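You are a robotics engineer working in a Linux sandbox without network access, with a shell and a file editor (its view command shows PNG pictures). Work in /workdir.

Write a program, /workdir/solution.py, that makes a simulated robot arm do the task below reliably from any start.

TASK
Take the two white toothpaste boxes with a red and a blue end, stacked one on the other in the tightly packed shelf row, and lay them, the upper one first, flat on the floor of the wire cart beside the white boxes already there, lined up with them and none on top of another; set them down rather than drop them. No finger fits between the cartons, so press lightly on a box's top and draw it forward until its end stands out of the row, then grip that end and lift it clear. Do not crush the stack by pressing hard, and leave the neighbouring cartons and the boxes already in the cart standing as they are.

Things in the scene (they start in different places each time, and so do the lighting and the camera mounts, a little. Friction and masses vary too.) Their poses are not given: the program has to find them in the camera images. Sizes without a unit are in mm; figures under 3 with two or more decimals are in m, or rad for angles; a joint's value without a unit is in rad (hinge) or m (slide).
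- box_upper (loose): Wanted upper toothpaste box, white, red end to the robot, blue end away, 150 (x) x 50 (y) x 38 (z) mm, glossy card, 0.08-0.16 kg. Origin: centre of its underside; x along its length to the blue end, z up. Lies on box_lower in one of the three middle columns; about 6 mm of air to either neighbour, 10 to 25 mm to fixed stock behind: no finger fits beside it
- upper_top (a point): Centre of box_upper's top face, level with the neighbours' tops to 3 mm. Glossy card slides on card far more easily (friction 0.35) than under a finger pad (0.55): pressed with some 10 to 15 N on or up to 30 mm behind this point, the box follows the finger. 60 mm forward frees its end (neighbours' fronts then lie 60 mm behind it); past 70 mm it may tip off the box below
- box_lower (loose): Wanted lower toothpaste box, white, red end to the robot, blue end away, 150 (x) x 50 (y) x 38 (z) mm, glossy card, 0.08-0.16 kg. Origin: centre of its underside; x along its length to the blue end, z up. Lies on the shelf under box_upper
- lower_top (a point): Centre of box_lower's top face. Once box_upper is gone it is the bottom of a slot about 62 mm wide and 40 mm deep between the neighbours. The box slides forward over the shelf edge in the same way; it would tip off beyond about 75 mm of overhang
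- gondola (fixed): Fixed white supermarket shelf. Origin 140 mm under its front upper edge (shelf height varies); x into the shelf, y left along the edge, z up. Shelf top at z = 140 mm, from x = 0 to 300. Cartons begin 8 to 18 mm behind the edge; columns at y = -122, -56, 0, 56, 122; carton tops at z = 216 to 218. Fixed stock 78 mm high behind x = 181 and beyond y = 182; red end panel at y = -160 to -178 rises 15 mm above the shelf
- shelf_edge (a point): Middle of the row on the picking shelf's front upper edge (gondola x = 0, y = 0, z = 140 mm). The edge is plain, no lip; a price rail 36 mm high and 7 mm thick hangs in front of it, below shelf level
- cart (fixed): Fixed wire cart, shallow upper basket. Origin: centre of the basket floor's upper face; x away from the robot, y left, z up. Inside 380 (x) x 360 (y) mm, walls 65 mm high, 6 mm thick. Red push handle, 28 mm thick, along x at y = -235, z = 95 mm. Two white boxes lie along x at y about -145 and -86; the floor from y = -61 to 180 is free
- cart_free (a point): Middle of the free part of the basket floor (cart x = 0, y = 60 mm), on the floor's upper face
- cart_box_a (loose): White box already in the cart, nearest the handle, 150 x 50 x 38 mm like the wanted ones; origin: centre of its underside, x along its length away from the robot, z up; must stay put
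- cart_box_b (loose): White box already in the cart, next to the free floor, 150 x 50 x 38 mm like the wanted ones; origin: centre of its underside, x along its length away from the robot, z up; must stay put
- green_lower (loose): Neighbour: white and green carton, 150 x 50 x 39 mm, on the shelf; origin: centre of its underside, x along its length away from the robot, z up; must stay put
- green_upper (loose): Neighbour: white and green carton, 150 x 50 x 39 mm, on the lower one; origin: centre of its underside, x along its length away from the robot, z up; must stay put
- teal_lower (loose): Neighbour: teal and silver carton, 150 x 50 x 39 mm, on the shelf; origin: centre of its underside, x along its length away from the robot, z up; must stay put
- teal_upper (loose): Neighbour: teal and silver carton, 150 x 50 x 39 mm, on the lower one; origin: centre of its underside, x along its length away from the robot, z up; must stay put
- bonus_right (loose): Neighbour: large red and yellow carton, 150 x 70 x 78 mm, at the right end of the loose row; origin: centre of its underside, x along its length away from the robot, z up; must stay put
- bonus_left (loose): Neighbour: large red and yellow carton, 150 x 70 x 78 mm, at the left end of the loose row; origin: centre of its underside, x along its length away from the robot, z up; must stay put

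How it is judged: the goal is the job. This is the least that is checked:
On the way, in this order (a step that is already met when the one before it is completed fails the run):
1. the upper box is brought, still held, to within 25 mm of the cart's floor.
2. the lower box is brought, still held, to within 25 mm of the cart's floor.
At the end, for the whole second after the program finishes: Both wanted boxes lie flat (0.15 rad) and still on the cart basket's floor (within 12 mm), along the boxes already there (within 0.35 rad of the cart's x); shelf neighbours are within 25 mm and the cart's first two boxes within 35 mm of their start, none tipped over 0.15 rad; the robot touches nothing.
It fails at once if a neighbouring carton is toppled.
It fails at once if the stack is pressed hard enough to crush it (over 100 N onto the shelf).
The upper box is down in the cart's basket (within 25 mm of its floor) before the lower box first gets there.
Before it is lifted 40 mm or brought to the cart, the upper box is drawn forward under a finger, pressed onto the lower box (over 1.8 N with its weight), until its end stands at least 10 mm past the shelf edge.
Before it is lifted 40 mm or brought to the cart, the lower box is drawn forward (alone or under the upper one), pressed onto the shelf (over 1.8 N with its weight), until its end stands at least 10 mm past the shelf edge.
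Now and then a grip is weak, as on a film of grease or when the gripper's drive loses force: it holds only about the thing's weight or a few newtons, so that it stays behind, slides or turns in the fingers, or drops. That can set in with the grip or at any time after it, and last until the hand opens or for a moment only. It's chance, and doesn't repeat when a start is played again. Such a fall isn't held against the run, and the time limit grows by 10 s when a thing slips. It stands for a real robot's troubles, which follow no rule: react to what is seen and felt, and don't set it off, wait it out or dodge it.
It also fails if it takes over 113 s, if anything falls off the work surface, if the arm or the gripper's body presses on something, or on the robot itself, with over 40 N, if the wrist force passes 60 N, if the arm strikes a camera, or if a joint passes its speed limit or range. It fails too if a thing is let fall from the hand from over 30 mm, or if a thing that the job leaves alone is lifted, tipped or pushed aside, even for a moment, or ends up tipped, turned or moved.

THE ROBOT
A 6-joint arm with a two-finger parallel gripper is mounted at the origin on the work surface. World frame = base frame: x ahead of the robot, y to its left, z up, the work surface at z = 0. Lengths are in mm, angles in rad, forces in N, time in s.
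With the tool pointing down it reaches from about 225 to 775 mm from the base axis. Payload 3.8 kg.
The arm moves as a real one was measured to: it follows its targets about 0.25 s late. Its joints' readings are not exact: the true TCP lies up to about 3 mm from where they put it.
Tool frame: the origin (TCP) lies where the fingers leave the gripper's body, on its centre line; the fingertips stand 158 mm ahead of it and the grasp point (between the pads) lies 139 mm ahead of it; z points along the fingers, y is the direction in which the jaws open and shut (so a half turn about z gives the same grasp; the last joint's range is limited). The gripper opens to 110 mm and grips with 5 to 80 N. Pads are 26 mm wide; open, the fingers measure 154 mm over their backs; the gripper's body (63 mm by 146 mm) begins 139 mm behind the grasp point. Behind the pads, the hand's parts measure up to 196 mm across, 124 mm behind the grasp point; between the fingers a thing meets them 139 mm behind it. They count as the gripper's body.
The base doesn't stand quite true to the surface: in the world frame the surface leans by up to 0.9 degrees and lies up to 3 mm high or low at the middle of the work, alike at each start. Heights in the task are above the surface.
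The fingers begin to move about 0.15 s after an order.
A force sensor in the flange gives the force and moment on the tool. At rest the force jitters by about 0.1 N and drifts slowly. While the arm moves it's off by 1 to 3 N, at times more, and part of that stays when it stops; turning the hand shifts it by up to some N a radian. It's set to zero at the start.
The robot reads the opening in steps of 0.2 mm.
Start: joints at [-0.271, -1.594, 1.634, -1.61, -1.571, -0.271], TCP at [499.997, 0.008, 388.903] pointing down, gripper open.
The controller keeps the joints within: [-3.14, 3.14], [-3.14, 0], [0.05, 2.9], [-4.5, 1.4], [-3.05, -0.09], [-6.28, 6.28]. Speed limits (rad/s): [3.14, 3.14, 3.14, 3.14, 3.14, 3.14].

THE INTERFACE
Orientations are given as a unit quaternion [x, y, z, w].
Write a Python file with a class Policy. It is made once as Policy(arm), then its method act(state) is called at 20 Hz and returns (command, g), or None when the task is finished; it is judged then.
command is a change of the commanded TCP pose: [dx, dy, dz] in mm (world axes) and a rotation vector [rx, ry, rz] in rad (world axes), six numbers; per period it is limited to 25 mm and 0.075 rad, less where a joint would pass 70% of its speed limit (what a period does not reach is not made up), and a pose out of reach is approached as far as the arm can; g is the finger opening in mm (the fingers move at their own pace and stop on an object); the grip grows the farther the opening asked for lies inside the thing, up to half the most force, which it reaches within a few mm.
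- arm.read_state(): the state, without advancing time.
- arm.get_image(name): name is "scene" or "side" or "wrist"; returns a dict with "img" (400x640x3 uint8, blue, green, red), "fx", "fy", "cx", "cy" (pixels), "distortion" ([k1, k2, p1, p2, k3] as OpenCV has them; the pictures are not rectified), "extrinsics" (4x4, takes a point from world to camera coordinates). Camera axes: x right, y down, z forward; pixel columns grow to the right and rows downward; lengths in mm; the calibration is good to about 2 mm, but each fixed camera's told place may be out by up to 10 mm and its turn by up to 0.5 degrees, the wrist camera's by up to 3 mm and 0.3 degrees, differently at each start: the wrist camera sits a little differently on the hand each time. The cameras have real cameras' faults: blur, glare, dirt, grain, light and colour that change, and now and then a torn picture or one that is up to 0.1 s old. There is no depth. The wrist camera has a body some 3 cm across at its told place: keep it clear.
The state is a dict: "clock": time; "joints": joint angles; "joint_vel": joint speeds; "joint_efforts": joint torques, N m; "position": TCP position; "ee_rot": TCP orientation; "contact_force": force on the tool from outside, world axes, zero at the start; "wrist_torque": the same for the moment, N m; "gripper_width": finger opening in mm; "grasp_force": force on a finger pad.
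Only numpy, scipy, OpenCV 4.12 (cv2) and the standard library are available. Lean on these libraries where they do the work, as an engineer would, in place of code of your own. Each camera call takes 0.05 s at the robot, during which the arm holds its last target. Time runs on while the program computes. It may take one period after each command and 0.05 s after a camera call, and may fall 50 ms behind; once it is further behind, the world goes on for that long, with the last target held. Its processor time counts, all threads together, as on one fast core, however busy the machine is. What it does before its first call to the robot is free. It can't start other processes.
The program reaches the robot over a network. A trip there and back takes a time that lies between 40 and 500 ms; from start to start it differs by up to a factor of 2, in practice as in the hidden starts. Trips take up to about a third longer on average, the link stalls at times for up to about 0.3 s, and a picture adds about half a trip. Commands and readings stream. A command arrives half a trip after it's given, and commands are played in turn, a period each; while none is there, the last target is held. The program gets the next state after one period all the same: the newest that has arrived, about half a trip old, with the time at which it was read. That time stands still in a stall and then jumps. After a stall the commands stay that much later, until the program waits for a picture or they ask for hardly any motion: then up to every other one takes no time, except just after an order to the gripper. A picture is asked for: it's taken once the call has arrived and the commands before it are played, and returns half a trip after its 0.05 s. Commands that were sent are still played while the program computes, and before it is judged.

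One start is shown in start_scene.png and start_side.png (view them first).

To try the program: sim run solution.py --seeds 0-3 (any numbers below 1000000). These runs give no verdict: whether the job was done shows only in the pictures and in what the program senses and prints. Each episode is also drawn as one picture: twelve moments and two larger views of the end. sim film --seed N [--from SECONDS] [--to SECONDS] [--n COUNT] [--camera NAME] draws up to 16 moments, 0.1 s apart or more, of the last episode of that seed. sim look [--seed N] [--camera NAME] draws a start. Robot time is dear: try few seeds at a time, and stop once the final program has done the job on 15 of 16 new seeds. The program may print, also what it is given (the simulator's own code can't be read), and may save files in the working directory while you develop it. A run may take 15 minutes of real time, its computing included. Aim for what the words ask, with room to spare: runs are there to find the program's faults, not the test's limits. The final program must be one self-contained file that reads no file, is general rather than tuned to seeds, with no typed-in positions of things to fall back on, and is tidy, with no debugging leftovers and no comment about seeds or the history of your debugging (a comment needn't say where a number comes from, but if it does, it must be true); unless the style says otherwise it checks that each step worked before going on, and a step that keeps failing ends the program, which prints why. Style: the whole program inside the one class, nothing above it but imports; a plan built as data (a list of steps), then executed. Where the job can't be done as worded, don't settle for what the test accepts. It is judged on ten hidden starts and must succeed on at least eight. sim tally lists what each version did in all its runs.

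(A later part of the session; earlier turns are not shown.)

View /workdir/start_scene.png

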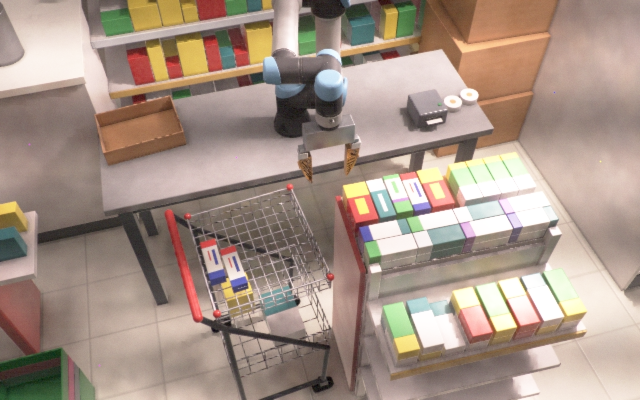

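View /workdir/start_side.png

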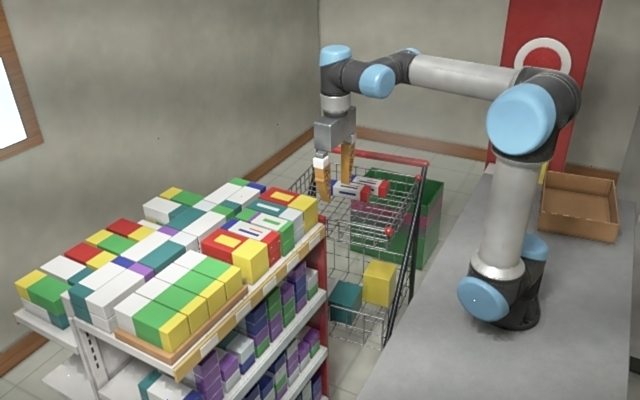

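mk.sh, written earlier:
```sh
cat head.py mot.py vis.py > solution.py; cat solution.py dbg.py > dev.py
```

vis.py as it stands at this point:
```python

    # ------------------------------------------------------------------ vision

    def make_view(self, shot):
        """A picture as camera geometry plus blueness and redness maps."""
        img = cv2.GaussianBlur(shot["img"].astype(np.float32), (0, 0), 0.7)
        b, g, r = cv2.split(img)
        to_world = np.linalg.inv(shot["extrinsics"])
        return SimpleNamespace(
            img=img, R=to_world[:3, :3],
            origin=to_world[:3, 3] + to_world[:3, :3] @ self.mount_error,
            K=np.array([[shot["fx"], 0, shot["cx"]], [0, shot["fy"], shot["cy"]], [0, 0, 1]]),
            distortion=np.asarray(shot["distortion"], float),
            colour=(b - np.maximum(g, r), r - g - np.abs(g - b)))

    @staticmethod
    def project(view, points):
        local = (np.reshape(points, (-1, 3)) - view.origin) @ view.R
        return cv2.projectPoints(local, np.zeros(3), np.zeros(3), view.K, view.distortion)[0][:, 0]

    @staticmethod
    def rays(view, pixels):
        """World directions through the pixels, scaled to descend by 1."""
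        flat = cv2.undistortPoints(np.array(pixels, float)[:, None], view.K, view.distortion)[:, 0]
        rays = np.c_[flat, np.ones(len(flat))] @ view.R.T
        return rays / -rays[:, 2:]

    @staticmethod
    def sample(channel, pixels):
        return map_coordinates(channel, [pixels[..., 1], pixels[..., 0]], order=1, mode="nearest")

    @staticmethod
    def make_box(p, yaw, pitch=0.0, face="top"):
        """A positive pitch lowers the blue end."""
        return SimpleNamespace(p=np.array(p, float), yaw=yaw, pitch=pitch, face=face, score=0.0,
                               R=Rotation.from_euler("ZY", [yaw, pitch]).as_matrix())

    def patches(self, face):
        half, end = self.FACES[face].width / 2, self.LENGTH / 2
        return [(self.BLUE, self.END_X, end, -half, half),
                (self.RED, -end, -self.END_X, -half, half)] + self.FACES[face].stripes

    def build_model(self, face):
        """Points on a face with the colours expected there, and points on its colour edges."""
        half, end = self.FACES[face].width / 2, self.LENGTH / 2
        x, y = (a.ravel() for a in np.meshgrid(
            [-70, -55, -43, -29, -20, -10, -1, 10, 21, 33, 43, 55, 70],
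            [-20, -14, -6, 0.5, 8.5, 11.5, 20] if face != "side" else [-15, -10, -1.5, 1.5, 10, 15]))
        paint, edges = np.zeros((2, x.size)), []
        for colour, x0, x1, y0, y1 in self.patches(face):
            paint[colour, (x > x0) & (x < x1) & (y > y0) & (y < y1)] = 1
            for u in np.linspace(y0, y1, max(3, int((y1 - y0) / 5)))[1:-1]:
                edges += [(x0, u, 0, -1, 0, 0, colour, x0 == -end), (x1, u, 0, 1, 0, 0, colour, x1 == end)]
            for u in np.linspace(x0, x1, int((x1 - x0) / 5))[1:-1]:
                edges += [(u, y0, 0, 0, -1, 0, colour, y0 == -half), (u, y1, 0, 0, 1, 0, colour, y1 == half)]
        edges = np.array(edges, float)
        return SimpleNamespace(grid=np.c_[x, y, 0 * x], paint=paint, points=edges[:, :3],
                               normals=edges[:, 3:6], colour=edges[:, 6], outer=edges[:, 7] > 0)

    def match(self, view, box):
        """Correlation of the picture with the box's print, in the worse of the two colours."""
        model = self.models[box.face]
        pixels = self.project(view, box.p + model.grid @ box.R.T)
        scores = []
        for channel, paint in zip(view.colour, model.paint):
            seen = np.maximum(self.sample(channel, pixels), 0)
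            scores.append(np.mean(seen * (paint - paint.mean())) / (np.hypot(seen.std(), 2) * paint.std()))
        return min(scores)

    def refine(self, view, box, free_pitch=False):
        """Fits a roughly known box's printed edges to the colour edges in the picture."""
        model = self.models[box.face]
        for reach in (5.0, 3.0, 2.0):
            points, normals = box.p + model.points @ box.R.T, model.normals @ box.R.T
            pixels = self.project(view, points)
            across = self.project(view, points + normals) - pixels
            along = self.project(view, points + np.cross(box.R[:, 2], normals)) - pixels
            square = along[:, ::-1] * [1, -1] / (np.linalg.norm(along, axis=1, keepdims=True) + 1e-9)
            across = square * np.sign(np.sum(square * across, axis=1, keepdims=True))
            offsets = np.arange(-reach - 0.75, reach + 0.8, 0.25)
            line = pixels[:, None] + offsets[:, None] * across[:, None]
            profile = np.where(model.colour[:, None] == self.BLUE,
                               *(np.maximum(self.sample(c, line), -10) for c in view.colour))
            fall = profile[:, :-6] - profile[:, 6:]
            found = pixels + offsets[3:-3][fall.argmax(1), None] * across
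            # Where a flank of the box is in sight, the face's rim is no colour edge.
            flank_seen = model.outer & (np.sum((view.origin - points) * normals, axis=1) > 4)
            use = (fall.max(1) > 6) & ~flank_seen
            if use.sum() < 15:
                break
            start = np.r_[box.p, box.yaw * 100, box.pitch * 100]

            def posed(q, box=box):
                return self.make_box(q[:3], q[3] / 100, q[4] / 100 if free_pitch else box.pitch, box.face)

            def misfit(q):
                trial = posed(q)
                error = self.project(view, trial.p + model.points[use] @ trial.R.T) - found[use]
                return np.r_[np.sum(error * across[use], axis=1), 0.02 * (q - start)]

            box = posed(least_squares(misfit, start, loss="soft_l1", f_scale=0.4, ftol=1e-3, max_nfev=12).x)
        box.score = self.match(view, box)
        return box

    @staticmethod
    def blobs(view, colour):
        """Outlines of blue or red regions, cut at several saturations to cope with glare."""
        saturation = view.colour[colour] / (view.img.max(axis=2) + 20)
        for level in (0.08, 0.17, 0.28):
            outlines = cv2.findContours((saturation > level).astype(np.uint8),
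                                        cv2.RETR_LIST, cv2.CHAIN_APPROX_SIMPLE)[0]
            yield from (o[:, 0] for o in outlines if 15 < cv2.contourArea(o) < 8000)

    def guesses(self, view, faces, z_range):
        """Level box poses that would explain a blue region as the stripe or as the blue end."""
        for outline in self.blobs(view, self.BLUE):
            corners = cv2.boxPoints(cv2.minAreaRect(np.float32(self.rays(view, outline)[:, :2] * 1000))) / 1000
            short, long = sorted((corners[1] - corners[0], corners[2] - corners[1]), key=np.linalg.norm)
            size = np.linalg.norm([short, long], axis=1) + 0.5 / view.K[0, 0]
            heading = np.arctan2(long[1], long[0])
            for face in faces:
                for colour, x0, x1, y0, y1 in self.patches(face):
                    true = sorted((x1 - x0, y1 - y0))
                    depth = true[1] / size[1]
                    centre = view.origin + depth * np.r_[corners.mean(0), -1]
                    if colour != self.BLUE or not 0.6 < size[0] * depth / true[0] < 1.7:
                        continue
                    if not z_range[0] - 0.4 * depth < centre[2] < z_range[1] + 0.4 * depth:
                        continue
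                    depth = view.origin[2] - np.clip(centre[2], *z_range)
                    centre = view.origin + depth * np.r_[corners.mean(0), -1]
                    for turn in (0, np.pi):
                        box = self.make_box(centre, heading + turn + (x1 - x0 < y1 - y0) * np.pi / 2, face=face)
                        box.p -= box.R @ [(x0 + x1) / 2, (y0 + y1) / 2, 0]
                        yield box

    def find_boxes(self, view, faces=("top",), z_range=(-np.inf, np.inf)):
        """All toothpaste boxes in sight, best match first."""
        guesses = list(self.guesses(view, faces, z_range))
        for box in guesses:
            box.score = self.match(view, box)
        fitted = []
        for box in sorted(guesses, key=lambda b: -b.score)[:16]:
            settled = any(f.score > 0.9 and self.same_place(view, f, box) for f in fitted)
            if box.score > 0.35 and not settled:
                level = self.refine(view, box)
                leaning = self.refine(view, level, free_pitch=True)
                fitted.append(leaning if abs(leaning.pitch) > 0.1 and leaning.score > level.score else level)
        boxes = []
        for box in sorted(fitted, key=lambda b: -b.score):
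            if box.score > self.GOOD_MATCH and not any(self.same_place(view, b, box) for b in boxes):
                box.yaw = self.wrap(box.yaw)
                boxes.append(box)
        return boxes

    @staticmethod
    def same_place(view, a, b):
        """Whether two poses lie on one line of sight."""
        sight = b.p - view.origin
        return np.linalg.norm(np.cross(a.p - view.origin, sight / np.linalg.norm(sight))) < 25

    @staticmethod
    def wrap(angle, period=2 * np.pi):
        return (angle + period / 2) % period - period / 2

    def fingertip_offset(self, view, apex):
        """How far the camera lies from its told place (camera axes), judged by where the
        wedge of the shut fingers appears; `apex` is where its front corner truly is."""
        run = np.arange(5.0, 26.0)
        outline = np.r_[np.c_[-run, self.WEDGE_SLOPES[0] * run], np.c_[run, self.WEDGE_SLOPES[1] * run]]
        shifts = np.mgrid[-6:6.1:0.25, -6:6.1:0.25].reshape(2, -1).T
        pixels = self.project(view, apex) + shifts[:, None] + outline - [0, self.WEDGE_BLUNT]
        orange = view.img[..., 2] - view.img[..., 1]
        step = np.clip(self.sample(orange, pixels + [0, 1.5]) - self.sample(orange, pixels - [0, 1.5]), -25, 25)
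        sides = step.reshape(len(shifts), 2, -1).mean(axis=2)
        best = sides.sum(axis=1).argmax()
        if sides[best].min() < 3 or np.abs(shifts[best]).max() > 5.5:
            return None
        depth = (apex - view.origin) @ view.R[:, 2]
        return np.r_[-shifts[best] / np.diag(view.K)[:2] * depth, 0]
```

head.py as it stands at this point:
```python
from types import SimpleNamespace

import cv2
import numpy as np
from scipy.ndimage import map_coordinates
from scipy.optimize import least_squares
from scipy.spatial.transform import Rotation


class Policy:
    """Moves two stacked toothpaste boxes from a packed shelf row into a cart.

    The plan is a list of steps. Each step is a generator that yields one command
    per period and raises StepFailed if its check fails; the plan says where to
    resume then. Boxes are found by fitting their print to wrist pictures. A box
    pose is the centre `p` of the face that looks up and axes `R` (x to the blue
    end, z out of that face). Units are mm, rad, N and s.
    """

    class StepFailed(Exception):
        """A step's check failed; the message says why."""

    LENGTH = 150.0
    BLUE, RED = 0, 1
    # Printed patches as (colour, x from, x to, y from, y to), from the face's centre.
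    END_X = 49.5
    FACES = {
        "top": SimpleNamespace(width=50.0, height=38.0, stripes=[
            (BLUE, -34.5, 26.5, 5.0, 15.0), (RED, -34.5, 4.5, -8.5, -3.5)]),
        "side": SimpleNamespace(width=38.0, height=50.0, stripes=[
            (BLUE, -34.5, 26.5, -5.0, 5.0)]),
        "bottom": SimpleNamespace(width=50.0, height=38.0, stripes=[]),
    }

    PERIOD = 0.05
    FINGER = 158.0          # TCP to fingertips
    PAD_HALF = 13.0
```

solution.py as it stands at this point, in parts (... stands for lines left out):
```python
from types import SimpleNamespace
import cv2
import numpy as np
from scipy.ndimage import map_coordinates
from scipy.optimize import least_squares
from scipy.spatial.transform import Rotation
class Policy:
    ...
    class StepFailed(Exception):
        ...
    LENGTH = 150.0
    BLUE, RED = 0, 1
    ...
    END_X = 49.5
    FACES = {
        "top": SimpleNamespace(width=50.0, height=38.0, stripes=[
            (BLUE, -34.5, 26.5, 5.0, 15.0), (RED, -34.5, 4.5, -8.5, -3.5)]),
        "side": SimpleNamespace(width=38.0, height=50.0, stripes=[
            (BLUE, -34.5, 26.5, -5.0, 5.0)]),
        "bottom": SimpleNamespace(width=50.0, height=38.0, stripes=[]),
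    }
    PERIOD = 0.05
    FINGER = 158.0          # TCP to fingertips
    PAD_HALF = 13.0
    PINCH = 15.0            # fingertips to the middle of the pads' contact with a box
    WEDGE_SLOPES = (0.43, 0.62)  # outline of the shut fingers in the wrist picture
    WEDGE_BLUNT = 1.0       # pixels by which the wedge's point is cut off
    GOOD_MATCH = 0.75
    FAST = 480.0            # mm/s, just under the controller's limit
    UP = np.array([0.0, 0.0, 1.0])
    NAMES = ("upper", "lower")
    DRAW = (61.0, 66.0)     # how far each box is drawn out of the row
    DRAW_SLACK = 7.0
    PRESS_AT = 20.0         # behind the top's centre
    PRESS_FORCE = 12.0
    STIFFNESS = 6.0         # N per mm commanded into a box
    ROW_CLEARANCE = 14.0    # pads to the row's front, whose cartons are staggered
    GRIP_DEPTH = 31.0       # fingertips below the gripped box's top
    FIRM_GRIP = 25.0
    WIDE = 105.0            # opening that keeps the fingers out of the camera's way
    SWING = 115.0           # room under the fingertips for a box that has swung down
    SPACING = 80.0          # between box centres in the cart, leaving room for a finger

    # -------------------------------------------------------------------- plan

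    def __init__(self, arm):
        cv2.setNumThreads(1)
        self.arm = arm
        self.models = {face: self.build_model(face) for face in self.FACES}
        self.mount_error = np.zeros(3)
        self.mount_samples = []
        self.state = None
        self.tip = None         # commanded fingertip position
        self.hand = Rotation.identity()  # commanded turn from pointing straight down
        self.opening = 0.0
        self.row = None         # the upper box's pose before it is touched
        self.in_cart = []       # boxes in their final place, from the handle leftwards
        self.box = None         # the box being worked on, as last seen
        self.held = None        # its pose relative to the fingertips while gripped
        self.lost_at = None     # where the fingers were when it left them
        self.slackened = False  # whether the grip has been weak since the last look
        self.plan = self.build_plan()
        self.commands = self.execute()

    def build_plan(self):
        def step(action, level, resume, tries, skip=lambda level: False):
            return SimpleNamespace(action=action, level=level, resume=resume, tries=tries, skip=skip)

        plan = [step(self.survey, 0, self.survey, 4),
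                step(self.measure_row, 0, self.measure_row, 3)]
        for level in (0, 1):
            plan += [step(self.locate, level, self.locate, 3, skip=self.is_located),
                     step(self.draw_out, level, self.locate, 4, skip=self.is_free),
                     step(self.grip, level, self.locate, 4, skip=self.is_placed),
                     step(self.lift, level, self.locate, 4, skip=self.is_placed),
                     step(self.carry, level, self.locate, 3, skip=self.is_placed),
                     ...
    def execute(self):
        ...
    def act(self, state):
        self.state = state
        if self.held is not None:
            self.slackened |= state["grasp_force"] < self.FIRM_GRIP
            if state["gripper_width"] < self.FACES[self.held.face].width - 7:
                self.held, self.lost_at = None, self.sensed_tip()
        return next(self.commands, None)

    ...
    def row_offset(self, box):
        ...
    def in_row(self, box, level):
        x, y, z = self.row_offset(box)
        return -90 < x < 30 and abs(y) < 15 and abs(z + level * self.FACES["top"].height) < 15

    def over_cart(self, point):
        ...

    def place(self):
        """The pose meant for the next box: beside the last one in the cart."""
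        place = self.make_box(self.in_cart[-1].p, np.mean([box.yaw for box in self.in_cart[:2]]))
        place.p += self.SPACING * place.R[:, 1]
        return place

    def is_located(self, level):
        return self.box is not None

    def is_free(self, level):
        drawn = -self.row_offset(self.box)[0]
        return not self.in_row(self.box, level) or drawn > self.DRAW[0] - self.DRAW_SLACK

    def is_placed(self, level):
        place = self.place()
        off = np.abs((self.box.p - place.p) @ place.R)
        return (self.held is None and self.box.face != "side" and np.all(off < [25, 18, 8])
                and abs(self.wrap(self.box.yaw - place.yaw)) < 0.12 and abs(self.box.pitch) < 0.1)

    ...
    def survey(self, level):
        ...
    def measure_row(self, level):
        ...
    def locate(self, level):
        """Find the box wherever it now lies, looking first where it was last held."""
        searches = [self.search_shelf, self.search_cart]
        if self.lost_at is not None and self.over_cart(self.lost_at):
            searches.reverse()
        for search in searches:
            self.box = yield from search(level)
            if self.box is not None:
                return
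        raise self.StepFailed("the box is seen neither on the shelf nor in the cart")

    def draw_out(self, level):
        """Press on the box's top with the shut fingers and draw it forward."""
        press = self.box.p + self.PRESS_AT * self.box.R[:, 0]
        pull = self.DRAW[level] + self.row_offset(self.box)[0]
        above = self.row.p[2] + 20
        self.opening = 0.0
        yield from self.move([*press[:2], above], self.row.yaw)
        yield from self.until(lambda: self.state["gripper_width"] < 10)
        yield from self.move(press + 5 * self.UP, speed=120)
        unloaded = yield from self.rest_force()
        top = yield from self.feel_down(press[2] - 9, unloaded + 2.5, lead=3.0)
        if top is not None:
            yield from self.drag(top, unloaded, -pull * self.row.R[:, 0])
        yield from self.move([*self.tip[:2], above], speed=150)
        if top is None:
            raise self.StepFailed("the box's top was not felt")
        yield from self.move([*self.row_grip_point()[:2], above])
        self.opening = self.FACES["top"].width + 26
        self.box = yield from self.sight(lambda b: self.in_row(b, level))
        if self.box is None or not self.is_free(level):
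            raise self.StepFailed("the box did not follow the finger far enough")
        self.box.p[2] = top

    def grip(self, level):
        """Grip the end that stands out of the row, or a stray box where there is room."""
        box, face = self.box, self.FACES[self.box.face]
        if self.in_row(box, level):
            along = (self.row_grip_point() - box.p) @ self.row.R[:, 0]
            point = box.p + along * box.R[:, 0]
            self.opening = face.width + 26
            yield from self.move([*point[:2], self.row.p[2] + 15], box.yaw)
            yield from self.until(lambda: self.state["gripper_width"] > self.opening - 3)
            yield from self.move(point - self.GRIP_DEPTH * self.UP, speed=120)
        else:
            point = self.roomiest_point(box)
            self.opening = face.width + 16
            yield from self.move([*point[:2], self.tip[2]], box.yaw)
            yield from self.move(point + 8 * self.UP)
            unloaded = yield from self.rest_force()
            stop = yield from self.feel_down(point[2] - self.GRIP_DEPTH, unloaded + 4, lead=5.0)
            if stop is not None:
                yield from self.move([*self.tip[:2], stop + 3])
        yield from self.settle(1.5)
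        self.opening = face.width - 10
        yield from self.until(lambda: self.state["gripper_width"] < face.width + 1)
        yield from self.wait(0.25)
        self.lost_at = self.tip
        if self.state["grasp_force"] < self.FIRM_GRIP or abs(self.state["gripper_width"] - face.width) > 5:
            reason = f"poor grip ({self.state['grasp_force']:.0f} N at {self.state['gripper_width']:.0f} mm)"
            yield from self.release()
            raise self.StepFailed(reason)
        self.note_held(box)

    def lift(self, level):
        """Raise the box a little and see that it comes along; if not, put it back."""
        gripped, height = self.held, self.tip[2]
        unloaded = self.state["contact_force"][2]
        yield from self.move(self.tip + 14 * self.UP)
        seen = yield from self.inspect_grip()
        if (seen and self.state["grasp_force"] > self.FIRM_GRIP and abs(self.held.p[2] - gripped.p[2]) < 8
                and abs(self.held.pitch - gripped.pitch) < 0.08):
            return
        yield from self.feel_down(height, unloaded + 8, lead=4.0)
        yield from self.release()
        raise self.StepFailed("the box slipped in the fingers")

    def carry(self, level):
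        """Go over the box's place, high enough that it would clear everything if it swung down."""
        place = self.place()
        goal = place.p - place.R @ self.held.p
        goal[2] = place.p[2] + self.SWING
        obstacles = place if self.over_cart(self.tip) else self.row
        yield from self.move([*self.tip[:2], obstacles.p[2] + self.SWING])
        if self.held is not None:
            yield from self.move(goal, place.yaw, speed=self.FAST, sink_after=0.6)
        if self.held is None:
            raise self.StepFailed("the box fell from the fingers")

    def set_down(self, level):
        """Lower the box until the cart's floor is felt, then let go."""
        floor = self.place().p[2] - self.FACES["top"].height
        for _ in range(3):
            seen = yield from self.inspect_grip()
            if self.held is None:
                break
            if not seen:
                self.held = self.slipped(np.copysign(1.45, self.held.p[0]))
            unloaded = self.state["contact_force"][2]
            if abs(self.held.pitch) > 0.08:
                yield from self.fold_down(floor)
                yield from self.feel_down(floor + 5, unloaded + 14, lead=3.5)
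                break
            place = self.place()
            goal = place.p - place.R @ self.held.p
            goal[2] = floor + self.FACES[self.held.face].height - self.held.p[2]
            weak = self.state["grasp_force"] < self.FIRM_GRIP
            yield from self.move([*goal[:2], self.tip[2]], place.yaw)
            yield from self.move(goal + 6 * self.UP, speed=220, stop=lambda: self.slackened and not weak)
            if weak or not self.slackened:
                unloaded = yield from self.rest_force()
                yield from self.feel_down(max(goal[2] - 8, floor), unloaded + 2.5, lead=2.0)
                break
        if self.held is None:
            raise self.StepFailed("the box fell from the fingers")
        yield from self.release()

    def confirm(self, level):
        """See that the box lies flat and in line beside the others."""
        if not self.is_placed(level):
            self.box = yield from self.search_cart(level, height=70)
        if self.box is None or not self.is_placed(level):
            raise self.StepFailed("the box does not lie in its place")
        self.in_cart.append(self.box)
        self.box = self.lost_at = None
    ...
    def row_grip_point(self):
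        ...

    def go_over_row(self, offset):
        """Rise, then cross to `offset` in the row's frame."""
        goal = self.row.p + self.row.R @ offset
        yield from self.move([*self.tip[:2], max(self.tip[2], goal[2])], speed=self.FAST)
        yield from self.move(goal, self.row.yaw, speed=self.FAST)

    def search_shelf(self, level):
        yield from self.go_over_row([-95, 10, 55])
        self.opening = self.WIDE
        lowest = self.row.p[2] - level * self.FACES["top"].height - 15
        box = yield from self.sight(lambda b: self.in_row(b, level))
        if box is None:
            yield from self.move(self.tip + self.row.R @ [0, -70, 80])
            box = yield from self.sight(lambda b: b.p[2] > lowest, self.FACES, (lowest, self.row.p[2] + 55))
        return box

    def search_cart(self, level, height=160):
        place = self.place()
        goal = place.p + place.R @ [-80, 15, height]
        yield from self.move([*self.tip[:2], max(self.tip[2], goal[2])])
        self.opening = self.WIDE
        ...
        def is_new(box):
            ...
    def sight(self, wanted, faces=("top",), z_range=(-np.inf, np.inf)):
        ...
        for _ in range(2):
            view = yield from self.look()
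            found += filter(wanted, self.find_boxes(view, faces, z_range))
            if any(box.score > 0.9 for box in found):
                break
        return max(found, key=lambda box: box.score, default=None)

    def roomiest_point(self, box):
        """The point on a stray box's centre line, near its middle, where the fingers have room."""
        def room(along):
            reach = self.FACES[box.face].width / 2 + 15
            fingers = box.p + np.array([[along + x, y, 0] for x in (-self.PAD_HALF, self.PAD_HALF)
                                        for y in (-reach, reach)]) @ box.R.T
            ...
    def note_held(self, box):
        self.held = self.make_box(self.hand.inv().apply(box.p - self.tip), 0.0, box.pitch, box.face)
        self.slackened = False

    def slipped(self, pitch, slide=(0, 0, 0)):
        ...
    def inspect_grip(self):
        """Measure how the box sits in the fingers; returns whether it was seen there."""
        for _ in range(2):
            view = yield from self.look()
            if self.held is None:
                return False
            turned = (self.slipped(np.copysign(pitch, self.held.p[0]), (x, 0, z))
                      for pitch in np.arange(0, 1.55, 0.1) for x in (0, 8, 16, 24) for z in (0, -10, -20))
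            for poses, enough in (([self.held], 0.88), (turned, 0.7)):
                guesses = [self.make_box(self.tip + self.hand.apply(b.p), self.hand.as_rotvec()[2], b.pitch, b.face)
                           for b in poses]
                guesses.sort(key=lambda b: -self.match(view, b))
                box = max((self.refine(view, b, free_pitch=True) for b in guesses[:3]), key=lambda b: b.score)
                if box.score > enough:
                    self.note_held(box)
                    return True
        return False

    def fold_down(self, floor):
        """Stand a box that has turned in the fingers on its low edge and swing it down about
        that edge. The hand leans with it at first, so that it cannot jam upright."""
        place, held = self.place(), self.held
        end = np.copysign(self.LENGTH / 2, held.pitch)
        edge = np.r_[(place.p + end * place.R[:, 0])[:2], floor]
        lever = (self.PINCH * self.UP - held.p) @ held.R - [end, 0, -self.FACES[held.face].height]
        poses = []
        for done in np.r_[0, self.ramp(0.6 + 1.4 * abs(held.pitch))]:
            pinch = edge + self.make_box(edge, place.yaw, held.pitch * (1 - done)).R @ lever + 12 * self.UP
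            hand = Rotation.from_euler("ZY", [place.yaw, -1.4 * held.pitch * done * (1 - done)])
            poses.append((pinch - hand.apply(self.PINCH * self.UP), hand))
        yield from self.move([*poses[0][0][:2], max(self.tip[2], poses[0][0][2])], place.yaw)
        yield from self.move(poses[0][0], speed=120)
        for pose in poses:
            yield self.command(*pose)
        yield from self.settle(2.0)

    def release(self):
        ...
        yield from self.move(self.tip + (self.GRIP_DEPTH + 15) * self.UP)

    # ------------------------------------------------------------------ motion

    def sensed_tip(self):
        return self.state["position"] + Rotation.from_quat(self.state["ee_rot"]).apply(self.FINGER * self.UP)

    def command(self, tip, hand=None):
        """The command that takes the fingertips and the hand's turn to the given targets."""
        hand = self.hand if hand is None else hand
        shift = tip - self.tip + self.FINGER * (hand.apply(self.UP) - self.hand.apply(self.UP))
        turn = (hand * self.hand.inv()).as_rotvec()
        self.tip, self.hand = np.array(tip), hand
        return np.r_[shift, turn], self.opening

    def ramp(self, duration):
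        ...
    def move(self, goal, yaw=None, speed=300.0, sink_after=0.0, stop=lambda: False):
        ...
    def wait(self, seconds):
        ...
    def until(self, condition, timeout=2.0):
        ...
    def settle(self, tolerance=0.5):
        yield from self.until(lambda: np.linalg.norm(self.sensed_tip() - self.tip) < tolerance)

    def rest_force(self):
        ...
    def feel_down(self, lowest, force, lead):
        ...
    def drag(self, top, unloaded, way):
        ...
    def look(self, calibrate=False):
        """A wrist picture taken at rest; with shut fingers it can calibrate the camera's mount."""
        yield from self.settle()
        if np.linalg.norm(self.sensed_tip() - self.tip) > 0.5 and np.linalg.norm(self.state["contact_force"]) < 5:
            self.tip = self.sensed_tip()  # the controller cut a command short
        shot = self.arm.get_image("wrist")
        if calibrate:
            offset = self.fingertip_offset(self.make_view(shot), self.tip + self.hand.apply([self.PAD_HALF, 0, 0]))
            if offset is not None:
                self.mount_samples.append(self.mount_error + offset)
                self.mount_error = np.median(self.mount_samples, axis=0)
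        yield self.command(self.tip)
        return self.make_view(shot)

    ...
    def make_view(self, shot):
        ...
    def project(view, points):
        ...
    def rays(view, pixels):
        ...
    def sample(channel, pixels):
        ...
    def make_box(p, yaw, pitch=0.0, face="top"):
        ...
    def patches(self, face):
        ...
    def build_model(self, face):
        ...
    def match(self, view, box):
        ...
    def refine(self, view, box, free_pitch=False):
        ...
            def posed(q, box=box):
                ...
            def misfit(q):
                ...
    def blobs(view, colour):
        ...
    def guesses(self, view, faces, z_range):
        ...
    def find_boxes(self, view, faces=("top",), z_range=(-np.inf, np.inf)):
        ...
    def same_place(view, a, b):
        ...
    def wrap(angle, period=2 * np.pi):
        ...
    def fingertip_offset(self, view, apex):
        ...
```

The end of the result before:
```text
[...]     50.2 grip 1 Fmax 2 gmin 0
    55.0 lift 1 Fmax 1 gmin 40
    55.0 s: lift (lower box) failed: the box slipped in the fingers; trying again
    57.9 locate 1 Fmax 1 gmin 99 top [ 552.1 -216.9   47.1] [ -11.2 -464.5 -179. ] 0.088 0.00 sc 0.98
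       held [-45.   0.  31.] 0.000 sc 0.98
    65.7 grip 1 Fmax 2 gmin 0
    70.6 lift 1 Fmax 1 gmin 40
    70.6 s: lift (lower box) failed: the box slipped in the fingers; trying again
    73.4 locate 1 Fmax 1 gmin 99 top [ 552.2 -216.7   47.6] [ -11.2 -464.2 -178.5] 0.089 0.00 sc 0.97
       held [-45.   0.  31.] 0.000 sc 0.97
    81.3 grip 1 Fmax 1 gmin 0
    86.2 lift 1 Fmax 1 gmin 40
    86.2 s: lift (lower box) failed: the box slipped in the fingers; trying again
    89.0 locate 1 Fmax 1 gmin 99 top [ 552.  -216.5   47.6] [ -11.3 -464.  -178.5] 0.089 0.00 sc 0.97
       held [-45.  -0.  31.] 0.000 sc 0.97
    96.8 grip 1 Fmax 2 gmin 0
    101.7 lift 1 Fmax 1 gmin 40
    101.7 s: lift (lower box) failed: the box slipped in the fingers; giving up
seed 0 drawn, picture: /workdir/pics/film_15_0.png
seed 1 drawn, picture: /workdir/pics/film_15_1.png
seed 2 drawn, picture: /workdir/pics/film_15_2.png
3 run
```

```bash
cd /workdir; python3 - <<'E'
s=open('mot.py').read()
def rep(a,b):
    global s
    assert s.count(a)==1,(s.count(a),a)
    s=s.replace(a,b)
def repdef(name,b):
    global s
    i=s.index('    def %s('%name); j=min(k for k in (s.find('\n    def ',i),s.find('\n    # ---',i)) if k>0)
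    s=s[:i]+b+s[j:]
rep("FIRM_GRIP = 25.0","FIRM_GRIP = 35.0        # a sound grip reads 40 N")
rep('''skip=self.is_free),
''','''skip=self.is_free),
                     step(self.make_room, level, self.locate, 2, skip=self.has_room),
                     step(self.tip_flat, level, self.locate, 2, skip=self.needs_no_tipping),
''')
rep('''    def is_placed(self''','''    def on_cart_floor(self):
        return self.box.p[2] - self.FACES[self.box.face].height < self.floor() + 12

    def has_room(self, level):
        if self.is_placed(level) or not self.on_cart_floor():
            return True
        if self.box.face == "side":
            return min(self.room(self.box, along) for along in (-60, 0, 60)) > 35
        return self.room(self.box, self.roomiest(self.box)) > 5

    def needs_no_tipping(self, level):
        return self.box.face != "side" or not self.on_cart_floor()

    def is_weak(self):
        return self.state["grasp_force"] < self.FIRM_GRIP

    def is_placed(self''')
rep('''    def is_located(self''','''    def floor(self):
        return self.in_cart[-1].p[2] - self.FACES["top"].height

    def is_located(self''')
rep('state["grasp_force"] < self.FIRM_GRIP\n            if state','self.is_weak()\n            if state')
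rep("-90 < x < 30 and abs(y) < 15 and abs(z + level * self.FACES[\"top\"].height) < 15","-110 < x < 30 and abs(y) < 25 and abs(z + level * self.FACES[\"top\"].height) < 18")
repdef('draw_out','''    def draw_out(self, level):
        """Press on the box's top with the shut fingers and draw it forward."""
        pull = self.DRAW[level] + self.row_offset(self.box)[0]
        above = self.row.p[2] + 20
        top, unloaded = yield from self.press(self.box.p + self.PRESS_AT * self.box.R[:, 0], self.row.yaw, above)
        yield from self.drag(-pull * self.row.R[:, 0], unloaded)
        yield from self.move([*self.tip[:2], above], speed=150)
        yield from self.move([*self.row_grip_point()[:2], above])
        self.opening = self.FACES["top"].width + 26
        self.box = yield from self.sight(lambda b: self.in_row(b, level), [self.box.face])
        if self.box is None or not self.is_free(level):
            raise self.StepFailed("the box did not follow the finger far enough")
        self.box.p[2] = top

    def make_room(self, level):
        """Drag a box that fell close to a wall or another box onto the open floor of the cart."""
        place, above = self.place(), self.box.p[2] + 50
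        goal = place.p + (30 + 30 * abs(np.sin(self.box.yaw - place.yaw))) * place.R[:, 1]
        _, unloaded = yield from self.press(self.box.p, self.wrap(self.box.yaw, np.pi), above)
        yield from self.drag((goal - self.box.p) * [1, 1, 0], unloaded)
        self.box = yield from self.search_cart(level)
        if self.box is None or not self.has_room(level):
            raise self.StepFailed("there is still no room beside the fallen box")

    def tip_flat(self, level):
        """Roll a box that fell on its side onto its underside, pressing near its upper edge."""
        box, face = self.box, self.FACES["side"]
        facing = box.R[:, 1] * np.sign(box.R[:, 1] @ [-1, -1, 0])
        yield from self.move(box.p + 130 * facing + self.hand.apply([-90, 24, 130]))
        view = yield from self.look()
        lean = -facing if self.flank_is_top(view, box, facing) else facing
        inset = 8.0
        top, unloaded = yield from self.press(box.p + (face.width / 2 - inset) * lean,
                                              self.wrap(box.yaw, np.pi), box.p[2] + 80)
        pivot = self.tip + inset * lean - face.height * self.UP
        lever = self.tip - pivot
        for done in self.ramp(2.0):
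            if self.state["contact_force"][2] - unloaded > 2 * self.PRESS_FORCE:
                break
            yield self.command(pivot + Rotation.from_rotvec(0.8 * done * np.cross(self.UP, lean)).apply(lever))
        yield from self.wait(0.4)
        self.box = yield from self.search_cart(level)
        if self.box is None or self.box.face == "side" or not self.has_room(level):
            raise self.StepFailed("the fallen box does not lie flat and free yet")
''')
rep("top, unloaded = yield from self.press(box.p + (face.width / 2 - inset) * lean,\n  ","_, unloaded = yield from self.press(box.p + (face.width / 2 - inset) * lean,\n")
rep('''            point = self.roomiest_point(box)
            self.opening = face.width + 16
            yield from self.move([*point[:2], self.tip[2]], box.yaw)
            yield from self.move(point + 8 * self.UP)
            unloaded = yield from self.rest_force()
            stop = yield from self.feel_down(point[2] - self.GRIP_DEPTH, unloaded + 4, lead=5.0)
''','''            point = box.p + self.roomiest(box) * box.R[:, 0]
            self.opening = face.width + 16
            yield from self.move([*point[:2], self.tip[2]], box.yaw)
            yield from self.move(point + 4 * self.UP)
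            unloaded = yield from self.rest_force()
            stop = yield from self.feel_down(point[2] - self.GRIP_DEPTH, unloaded + 4, lead=4.5)
''')
rep('''        self.lost_at = self.tip
        if self.state["grasp_force"] < self.FIRM_GRIP or''','''        if self.is_weak() or''')
rep('''        self.note_held(box)

    def lift''','''        self.gripped_at = self.tip
        self.note_held(box)

    def lift''')
rep('''        self.lost_at = None     #''','''        self.gripped_at = None  # where the fingers took it
        self.lost_at = None     #''')
repdef('lift','''    def lift(self, level):
        """Raise the box a little and see that it comes along, then so high that it would clear
        everything if it swung down. A box that slips on the way is put back."""
        gripped = self.held
        obstacles = self.place() if self.over_cart(self.tip) else self.row
        yield from self.move(self.tip + 14 * self.UP)
        seen = yield from self.inspect_grip()
        if seen and abs(self.held.p[2] - gripped.p[2]) < 10 and abs(self.held.pitch - gripped.pitch) < 0.09:
            yield from self.move([*self.tip[:2], obstacles.p[2] + self.SWING], stop=lambda: self.slackened)
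            if not self.slackened:
                return
        yield from self.move([*self.tip[:2], min(self.tip[2], self.gripped_at[2] + self.GRIP_DEPTH)])
        yield from self.settle(3.0)
        if self.held is not None:
            yield from self.feel_down(self.gripped_at[2], self.HINGE_FORCE, lead=4.0)
        yield from self.release()
        raise self.StepFailed("the box slipped in the fingers")
''')
rep('''    WIDE =''','''    HINGE_FORCE = 12.0      # more than it takes to turn a box back in the fingers
    WIDE =''')
repdef('carry','''    def carry(self, level):
        """Take the box to above its place in the cart."""
        place = self.place()
        goal = place.p - place.R @ self.held.p
        yield from self.move([*goal[:2], place.p[2] + self.SWING], place.yaw, speed=self.FAST, sink_after=0.6)
        if self.held is None:
            raise self.StepFailed("the box fell from the fingers")
''')
repdef('set_down','''    def set_down(self, level):
        """Lower the box until the cart's floor is felt, then let go. If the grip weakens, get
        low at once and look again how the box sits."""
        place, floor = self.place(), self.floor()
        low = floor + 50
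        yield from self.until(lambda: self.is_weak() or self.lag() < 3)
        if self.held is not None and self.is_weak():
            yield from self.move([*self.tip[:2], low], speed=220, stop=lambda: self.held is None)
        for looks_left in (1, 0):
            seen = yield from self.inspect_grip()
            if self.held is None:
                break
            if not seen and self.slackened:  # a box that hangs straight down shows no print
                self.held = self.slipped(1.45)
            if abs(self.held.pitch) > 0.08:
                yield from self.fold_down()
                yield from self.feel_down(floor + 5, self.HINGE_FORCE, lead=3.0)
                break
            goal = place.p - place.R @ self.held.p
            goal[2] = floor + self.FACES[self.held.face].height - self.held.p[2]
            yield from self.move([*goal[:2], self.tip[2]], place.yaw)
            yield from self.move(goal + 6 * self.UP, speed=220,
                                 stop=lambda: looks_left and self.slackened and self.tip[2] < low)
            if not (looks_left and self.slackened):
                unloaded = yield from self.rest_force()
                yield from self.feel_down(max(goal[2] - 8, floor), min(unloaded, 3) + 2.5, lead=2.0)
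                break
        if self.held is None:
            raise self.StepFailed("the box fell from the fingers")
        yield from self.release()
''')
repdef('search_shelf','''    def search_shelf(self, level):
        yield from self.go_over_row([-95, 10, 55])
        self.opening = self.WIDE
        box = yield from self.sight(lambda b: self.in_row(b, level))
        if box is None:
            yield from self.move(self.tip + self.row.R @ [0, -50, 80])
            box = yield from self.sight(lambda b: self.in_row(b, level) or 15 < self.row_offset(b)[2] < 65,
                                        self.FACES, self.row.p[2] + np.array([-40, 50]))
        return box
''')
repdef('roomiest_point','''    def room(self, box, along):
        """Free space outside fingers that straddle a fallen box `along` its length."""
        reach = self.FACES[box.face].width / 2 + 15
        fingers = box.p + np.array([[along + x, y, 0] for x in (-self.PAD_HALF, self.PAD_HALF)
                                    for y in (-reach, reach)]) @ box.R.T

        def outside(centre, axes, half_size):
            return (np.abs((fingers - centre) @ axes)[:, :2] - half_size).max(axis=1)

        if not self.over_cart(box.p):
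            return np.inf
        axes = self.place().R
        middle = (self.in_cart[0].p + self.in_cart[1].p) / 2 + self.BASKET_MIDDLE * axes[:, 1]
        gaps = [outside(other.p, other.R, [self.LENGTH / 2, self.FACES["top"].width / 2]).min()
                for other in self.in_cart if other.p[2] > fingers[0, 2] - self.GRIP_DEPTH]
        return min(gaps + [-outside(middle, axes, self.BASKET_HALF).max()])

    def roomiest(self, box):
        """Where to grip a fallen box: near its middle if there is room, and never so near the
        blue end that the hand would hide it from the camera."""
        return max(np.arange(-55, 0, 10), key=lambda along: min(self.room(box, along), 15) + 0.05 * along)
''')
rep('''
    # -------------------------------------------------------------------- plan''','''    BASKET_HALF = (190.0, 180.0)
    BASKET_MIDDLE = 115.5   # left of the cart's first two boxes

    # -------------------------------------------------------------------- plan''')
rep("self.slipped(np.copysign(pitch, self.held.p[0]), (x, 0, z))","self.slipped(pitch, (x, 0, z))")
rep("def fold_down(self, floor)","def fold_down(self)")
rep("[:2], floor]\n        lever","[:2], self.floor()]\n        lever")
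rep("        self.slackened = False\n\n    def slipped","        self.slackened = self.is_weak()\n\n    def slipped")
rep("        yield from self.until(lambda: np.linalg.norm(self.sensed_tip() - self.tip) < tolerance)","        yield from self.until(lambda: self.lag() < tolerance)")
rep("if np.linalg.norm(self.sensed_tip() - self.tip) > 0.5 and np.linalg.norm(self.state[\"contact_force\"]) < 5:","if self.lag() > 0.5 and np.abs(self.state[\"joint_vel\"]).max() < 0.01:")
rep("# the controller cut a command short","# the arm has stopped short of its target")
rep('''    def command(self, tip''','''    def lag(self):
        return np.linalg.norm(self.sensed_tip() - self.tip)

    def command(self, tip''')
repdef('drag','''    def press(self, point, yaw, above):
        """Come down from height `above` and press lightly on `point` with the shut fingers.
        Returns the height of the surface and the force that was read before touching it."""
        self.opening = 0.0
        yield from self.move([*point[:2], above], yaw)
        yield from self.until(lambda: self.state["gripper_width"] < 10)
        yield from self.move(point + 5 * self.UP, speed=150)
        unloaded = yield from self.rest_force()
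        top = yield from self.feel_down(point[2] - 11, unloaded + 2.5, lead=3.0)
        if top is None:
            raise self.StepFailed("the box's top was not felt")
        yield self.command(np.r_[self.tip[:2], top - self.PRESS_FORCE / self.STIFFNESS])
        yield from self.wait(0.6)
        return top, unloaded

    def drag(self, way, unloaded):
        """Move the pressing fingers by `way`, regulating the force."""
        start, height = self.tip, self.tip[2]
        for done in np.r_[self.ramp(0.5 + np.linalg.norm(way) / 35), np.ones(7)]:
            excess = self.state["contact_force"][2] - unloaded - self.PRESS_FORCE
            height = max(height + np.clip(0.03 * excess / self.STIFFNESS, -0.03, 0.3), start[2] - 3)
            yield self.command(np.r_[(start + done * way)[:2], height])
''')
rep("if self.lag() > 0.5 and np.abs(self.state[\"joint_vel\"]).max() < 0.01:","free = np.linalg.norm(self.state[\"contact_force\"]) < 4\n        if self.lag() > 0.5 and free and np.abs(self.state[\"joint_vel\"]).max() < 0.01:")
open('mot.py','w').write(s)
s=open('vis.py').read()
rep("            if box.score > self.GOOD_MATCH and not any","            good = box.score > self.FACES[box.face].good_match\n            if good and not any")
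rep('''    @staticmethod
    def same_place''','''    def flank_is_top(self, view, box, facing):
        """Whether a box on its side shows its printed top in the direction `facing`."""
        axes = np.c_[box.R[:, 0], np.cross(facing, box.R[:, 0]), facing]
        centre = box.p + self.FACES["side"].width / 2 * facing - self.FACES["side"].height / 2 * self.UP
        top, bottom = (max(self.match(view, SimpleNamespace(p=centre + shift * facing, R=axes, face=face))
                           for shift in np.arange(-5, 5.1, 0.5)) for face in ("top", "bottom"))
        return top > bottom

    @staticmethod
    def same_place''')
open('vis.py','w').write(s)
s=open('head.py').read()
rep('"top": SimpleNamespace(width=50.0, height=38.0,','"top": SimpleNamespace(width=50.0, height=38.0, good_match=0.72,')
rep('height=50.0,','height=50.0, good_match=0.85,')
rep('height=38.0, stripes=[]','height=38.0, good_match=0.88, stripes=[]')
open('head.py','w').write(s)
E
sed -i '/GOOD_MATCH/d' mot.py
cat >> inj.py <<'E'
_sd=Policy.set_down
def set_down(s,level):
    r=ROLL.pop((s.id,level),None)
    if r and r[0]=='roll':
        t,h=s.tip,s.hand; hs=[(t+d*np.array([0,r[2],-35]),Rotation.from_euler('x',d*r[1])*h) for d in s.ramp(2.5)]
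        for p in hs: yield s.command(*p)
        yield from s.wait(.6); s.opening=90; yield from s.wait(1.)
        yield from s.move(s.tip+s.hand.apply([0,0,70])); o=s.tip-hs[-1][0]
        for p in hs[::-1]+[(t,h)]: yield s.command(p[0]+o,p[1])
        s.opening=40; yield from s.wait(1.)
    yield from _sd(s,level)
Policy.set_down=set_down
E
sh mk.sh; (cat dev.py inj.py; echo "ROLL={(11532,1):('roll',1.0,0)};FAULTS={9239:[('set_down',1,4,6,56)],9826:[('carry',0,26,6,56),('carry',1,8,9,49.85)],7766:[('carry',0,6,6,56),('lift',1,36,200,49.75)]}") > devi.py; sim run devi.py --seeds 0-3
```

```text
seed 0: ran (73.2 s, 0.28 s of it while the program computed)
  peaks (forces smoothed over 0.04 s; joint_speed as a share of its limit): {'wrist_N': 26.58, 'joint_speed': 0.37}
  printed:
    id 9826
    2.4 survey 0 Fmax 0 gmin 0 (array([ 582.3, -409.8,   45.1]), 0.068, 0.94) (array([ 635. , -347.8,   47.9]), 0.038, 0.95)
    4.8 measure_row 0 Fmax 1 gmin 0 top [613.4 131.4 195. ] [0. 0. 0.] -0.084 0.00 sc 0.98 [array([-0.2, -1.9,  0. ]), array([-2. , -2.8,  0. ])]
    14.0 draw_out 0 Fmax 14 gmin 0 top [552.8 135.1 193.7] [-60.7  -1.4  -1.3] -0.073 0.00 sc 0.96
       held [41.3  0.  31. ] 0.000 sc 0.96
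    16.6 grip 0 Fmax 1 gmin 0
       held [41.5  0.4 26.7] 0.014 sc 0.94
    18.9 lift 0 Fmax 1 gmin 10
       INJECT carry 56 20.1333
    20.4 carry 0 Fmax 1 gmin 40
    22.5 set_down 0 Fmax 1 gmin 0
    22.5 s: set_down (upper box) failed: the box fell from the fingers; trying again
    25.0 locate 0 Fmax 1 gmin 0 top [ 607.  -251.1   48.8] [  25.7 -381.7 -146.2] -0.829 0.00 sc 0.94
       held [ 5. -0. 31.] 0.000 sc 0.94
    34.1 grip 0 Fmax 1 gmin 0
       held [ 6.3  0.4 29.3] 0.025 sc 0.85
    36.5 lift 0 Fmax 1 gmin 40
    37.7 carry 0 Fmax -0 gmin 40
       held [ 6.6  0.2 31.2] 0.001 sc 0.95
    43.7 set_down 0 Fmax 11 gmin 40
    46.2 confirm 0 Fmax 0 gmin 99 (array([ 635. , -347.8,   47.9]), 0.038, 0.95) (array([ 630.7, -266.6,   48.6]), 0.051, 0.98)
    49.9 locate 1 Fmax 2 gmin 99 top [554.9 135.4 159.2] [-58.7  -0.9 -35.7] -0.079 0.00 sc 0.97
       held [43.3  0.  31. ] 0.000 sc 0.97
    52.8 grip 1 Fmax 2 gmin 0
       held [43.5  0.2 29.2] 0.012 sc 0.95
    55.3 lift 1 Fmax -0 gmin 40
       INJECT carry 49.85 55.6917
    56.8 carry 1 Fmax 1 gmin 2
       held [  5.    2.2 -44.8] 1.511 sc 0.92
    69.5 set_down 1 Fmax 26 gmin 17
    71.6 confirm 1 Fmax 1 gmin 99 (array([ 630.7, -266.6,   48.6]), 0.051, 0.98) (array([ 618. , -188.9,   50.6]), 0.06, 0.98)
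    Both boxes lie in the cart.
seed 1: ran (68.88 s, 0.45 s of it while the program computed)
  peaks (forces smoothed over 0.04 s; joint_speed as a share of its limit): {'wrist_N': 15.7, 'joint_speed': 0.3}
  printed:
    id 11532
    2.1 survey 0 Fmax 1 gmin 0 (array([ 558.8, -455.9,   45.8]), -0.004, 0.94) (array([ 551.3, -395.4,   46.4]), 0.021, 0.93)
    4.6 measure_row 0 Fmax 2 gmin 0 top [609.  265.1 200.7] [0. 0. 0.] 0.107 0.00 sc 0.96 [array([ 2.5, -1.7,  0. ]), array([ 1.3, -2.3,  0. ])]
    13.4 draw_out 0 Fmax 13 gmin 0 top [548.9 257.3 199.1] [-60.6  -1.3  -1.5] 0.115 0.00 sc 0.99
       held [41.4 -0.  31. ] 0.000 sc 0.99
    15.5 grip 0 Fmax 2 gmin 0
       held [41.4  0.1 31.9] 0.003 sc 0.98
    17.6 lift 0 Fmax 1 gmin 40
    19.6 carry 0 Fmax 0 gmin 40
       held [41.4  0.2 32.3] -0.006 sc 0.96
    25.5 set_down 0 Fmax 12 gmin 40
    27.6 confirm 0 Fmax 1 gmin 99 (array([ 551.3, -395.4,   46.4]), 0.021, 0.93) (array([ 551.1, -315. ,   47.4]), 0.007, 0.98)
    31.4 locate 1 Fmax 1 gmin 99 top [549.4 257.5 162.5] [-60.1  -1.2 -38.2] 0.110 0.00 sc 0.98
       held [41.9  0.  31. ] 0.000 sc 0.98
    34.3 grip 1 Fmax 1 gmin 0
       held [42.1  0.1 30.5] 0.010 sc 0.98
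    36.6 lift 1 Fmax 1 gmin 40
    38.4 carry 1 Fmax 0 gmin 40
    47.1 set_down 1 Fmax 0 gmin 0
    47.1 s: set_down (lower box) failed: the box fell from the fingers; trying again
    49.1 locate 1 Fmax 1 gmin 0 side [ 557.2 -227.1   61.1] [-104.2 -483.9 -139.6] -0.193 0.00 sc 0.99
    58.5 s: make_room (lower box) failed: there is still no room beside the fallen box; trying again
    59.0 locate 1 Fmax 0 gmin 99 side [ 550.1 -200.    61.1] [-108.3 -456.1 -139.6] -0.198 0.00 sc 0.99
    67.4 s: make_room (lower box) failed: there is still no room beside the fallen box; giving up
seed 2: ran (78.67 s, 0.07 s of it while the program computed)
  peaks (forces smoothed over 0.04 s; joint_speed as a share of its limit): {'wrist_N': 13.59, 'joint_speed': 0.3}
  printed:
    id 9239
    2.2 survey 0 Fmax 1 gmin 0 (array([ 569.7, -430.9,   44.4]), -0.081, 0.95) (array([ 548. , -370.3,   45.7]), -0.125, 0.95)
    4.5 measure_row 0 Fmax 1 gmin 0 top [597.2 245.5 226.1] [0. 0. 0.] -0.073 0.00 sc 0.99 [array([ 0.4, -1.9,  0. ]), array([-0.4, -1.9,  0. ])]
    13.3 draw_out 0 Fmax 13 gmin 0 top [536.6 249.2 225.5] [-60.7  -0.7  -0.6] -0.071 0.00 sc 0.95
    16.4 grip 0 Fmax 2 gmin 0
    16.4 s: grip (upper box) failed: poor grip (15 N at 49 mm); trying again
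    18.4 locate 0 Fmax 1 gmin 99 top [536.8 248.7 226.2] [-60.4  -1.2   0.1] -0.070 0.00 sc 0.99
       held [41.6 -0.  31. ] 0.000 sc 0.99
    20.9 grip 0 Fmax 1 gmin 0
       held [41.4 -0.4 29.9] 0.011 sc 0.86
    23.2 lift 0 Fmax 0 gmin 40
    25.1 carry 0 Fmax 1 gmin 40
       held [41.5 -0.2 30.3] 0.009 sc 0.94
    31.4 set_down 0 Fmax 13 gmin 40
    33.6 confirm 0 Fmax 1 gmin 99 (array([ 548. , -370.3,   45.7]), -0.125, 0.95) (array([ 556.7, -291.1,   46.2]), -0.099, 0.98)
    37.5 locate 1 Fmax 2 gmin 99 top [537.2 248.9 188.6] [-60.1  -0.9 -37.5] -0.071 0.00 sc 0.91
       held [41.9 -0.  31. ] 0.000 sc 0.91
    40.5 grip 1 Fmax 2 gmin 0
       held [41.6 -0.5 29.8] 0.003 sc 0.92
    42.8 lift 1 Fmax 1 gmin 40
    44.5 carry 1 Fmax 1 gmin 40
       INJECT set_down 56 44.7167
    46.7 set_down 1 Fmax 2 gmin 0
    46.7 s: set_down (lower box) failed: the box fell from the fingers; trying again
    49.1 locate 1 Fmax 1 gmin 0 top [ 550.  -225.6   47.4] [ -12.7 -473.2 -178.7] 0.149 0.00 sc 0.97
       held [ 5.  0. 31.] 0.000 sc 0.97
    66.4 grip 1 Fmax 2 gmin 0
       held [ 5.1 -0.3 31. ] -0.014 sc 0.92
    68.7 lift 1 Fmax -0 gmin 40
    69.1 carry 1 Fmax -1 gmin 40
       held [ 5.2 -0.4 31.2] -0.012 sc 0.94
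    74.8 set_down 1 Fmax 14 gmin 40
    77.2 confirm 1 Fmax 1 gmin 99 (array([ 556.7, -291.1,   46.2]), -0.099, 0.98) (array([ 565.4, -211.4,   47.2]), -0.106, 0.98)
    Both boxes lie in the cart.
seed 3: ran (54.43 s, 0.53 s of it while the program computed)
  peaks (forces smoothed over 0.04 s; joint_speed as a share of its limit): {'wrist_N': 16.27, 'joint_speed': 0.29}
  printed:
    id 7766
    2.4 survey 0 Fmax 1 gmin 0 (array([ 538.7, -456.8,   44.3]), -0.069, 0.95) (array([ 552.9, -396.8,   47.2]), -0.059, 0.95)
    4.9 measure_row 0 Fmax 0 gmin 0 top [587.4 192.4 227.8] [0. 0. 0.] 0.036 0.00 sc 0.99 [array([ 1.3, -0.2,  0. ]), array([ 0.4, -0.2,  0. ])]
    14.7 draw_out 0 Fmax 16 gmin 0 top [527.1 189.1 224.4] [-60.4  -1.2  -3.3] 0.041 0.00 sc 0.98
       held [41.6 -0.  31. ] 0.000 sc 0.98
    17.2 grip 0 Fmax 1 gmin 0
       held [41.5 -0.7 33.1] -0.006 sc 0.94
    19.6 lift 0 Fmax 0 gmin 40
       INJECT carry 56 19.8167
    21.4 carry 0 Fmax 1 gmin 0
    21.4 s: carry (upper box) failed: the box fell from the fingers; trying again
    32.0 locate 0 Fmax 1 gmin 0
    32.0 s: locate (upper box) failed: the box is seen neither on the shelf nor in the cart; trying again
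    42.5 locate 0 Fmax 1 gmin 99
    42.5 s: locate (upper box) failed: the box is seen neither on the shelf nor in the cart; trying again
    52.9 locate 0 Fmax 1 gmin 99
    52.9 s: locate (upper box) failed: the box is seen neither on the shelf nor in the cart; giving up
seed 0 drawn, picture: /workdir/pics/film_19_0.png
seed 1 drawn, picture: /workdir/pics/film_19_1.png
seed 2 drawn, picture: /workdir/pics/film_19_2.png
seed 3 drawn, picture: /workdir/pics/film_19_3.png
4 run
```

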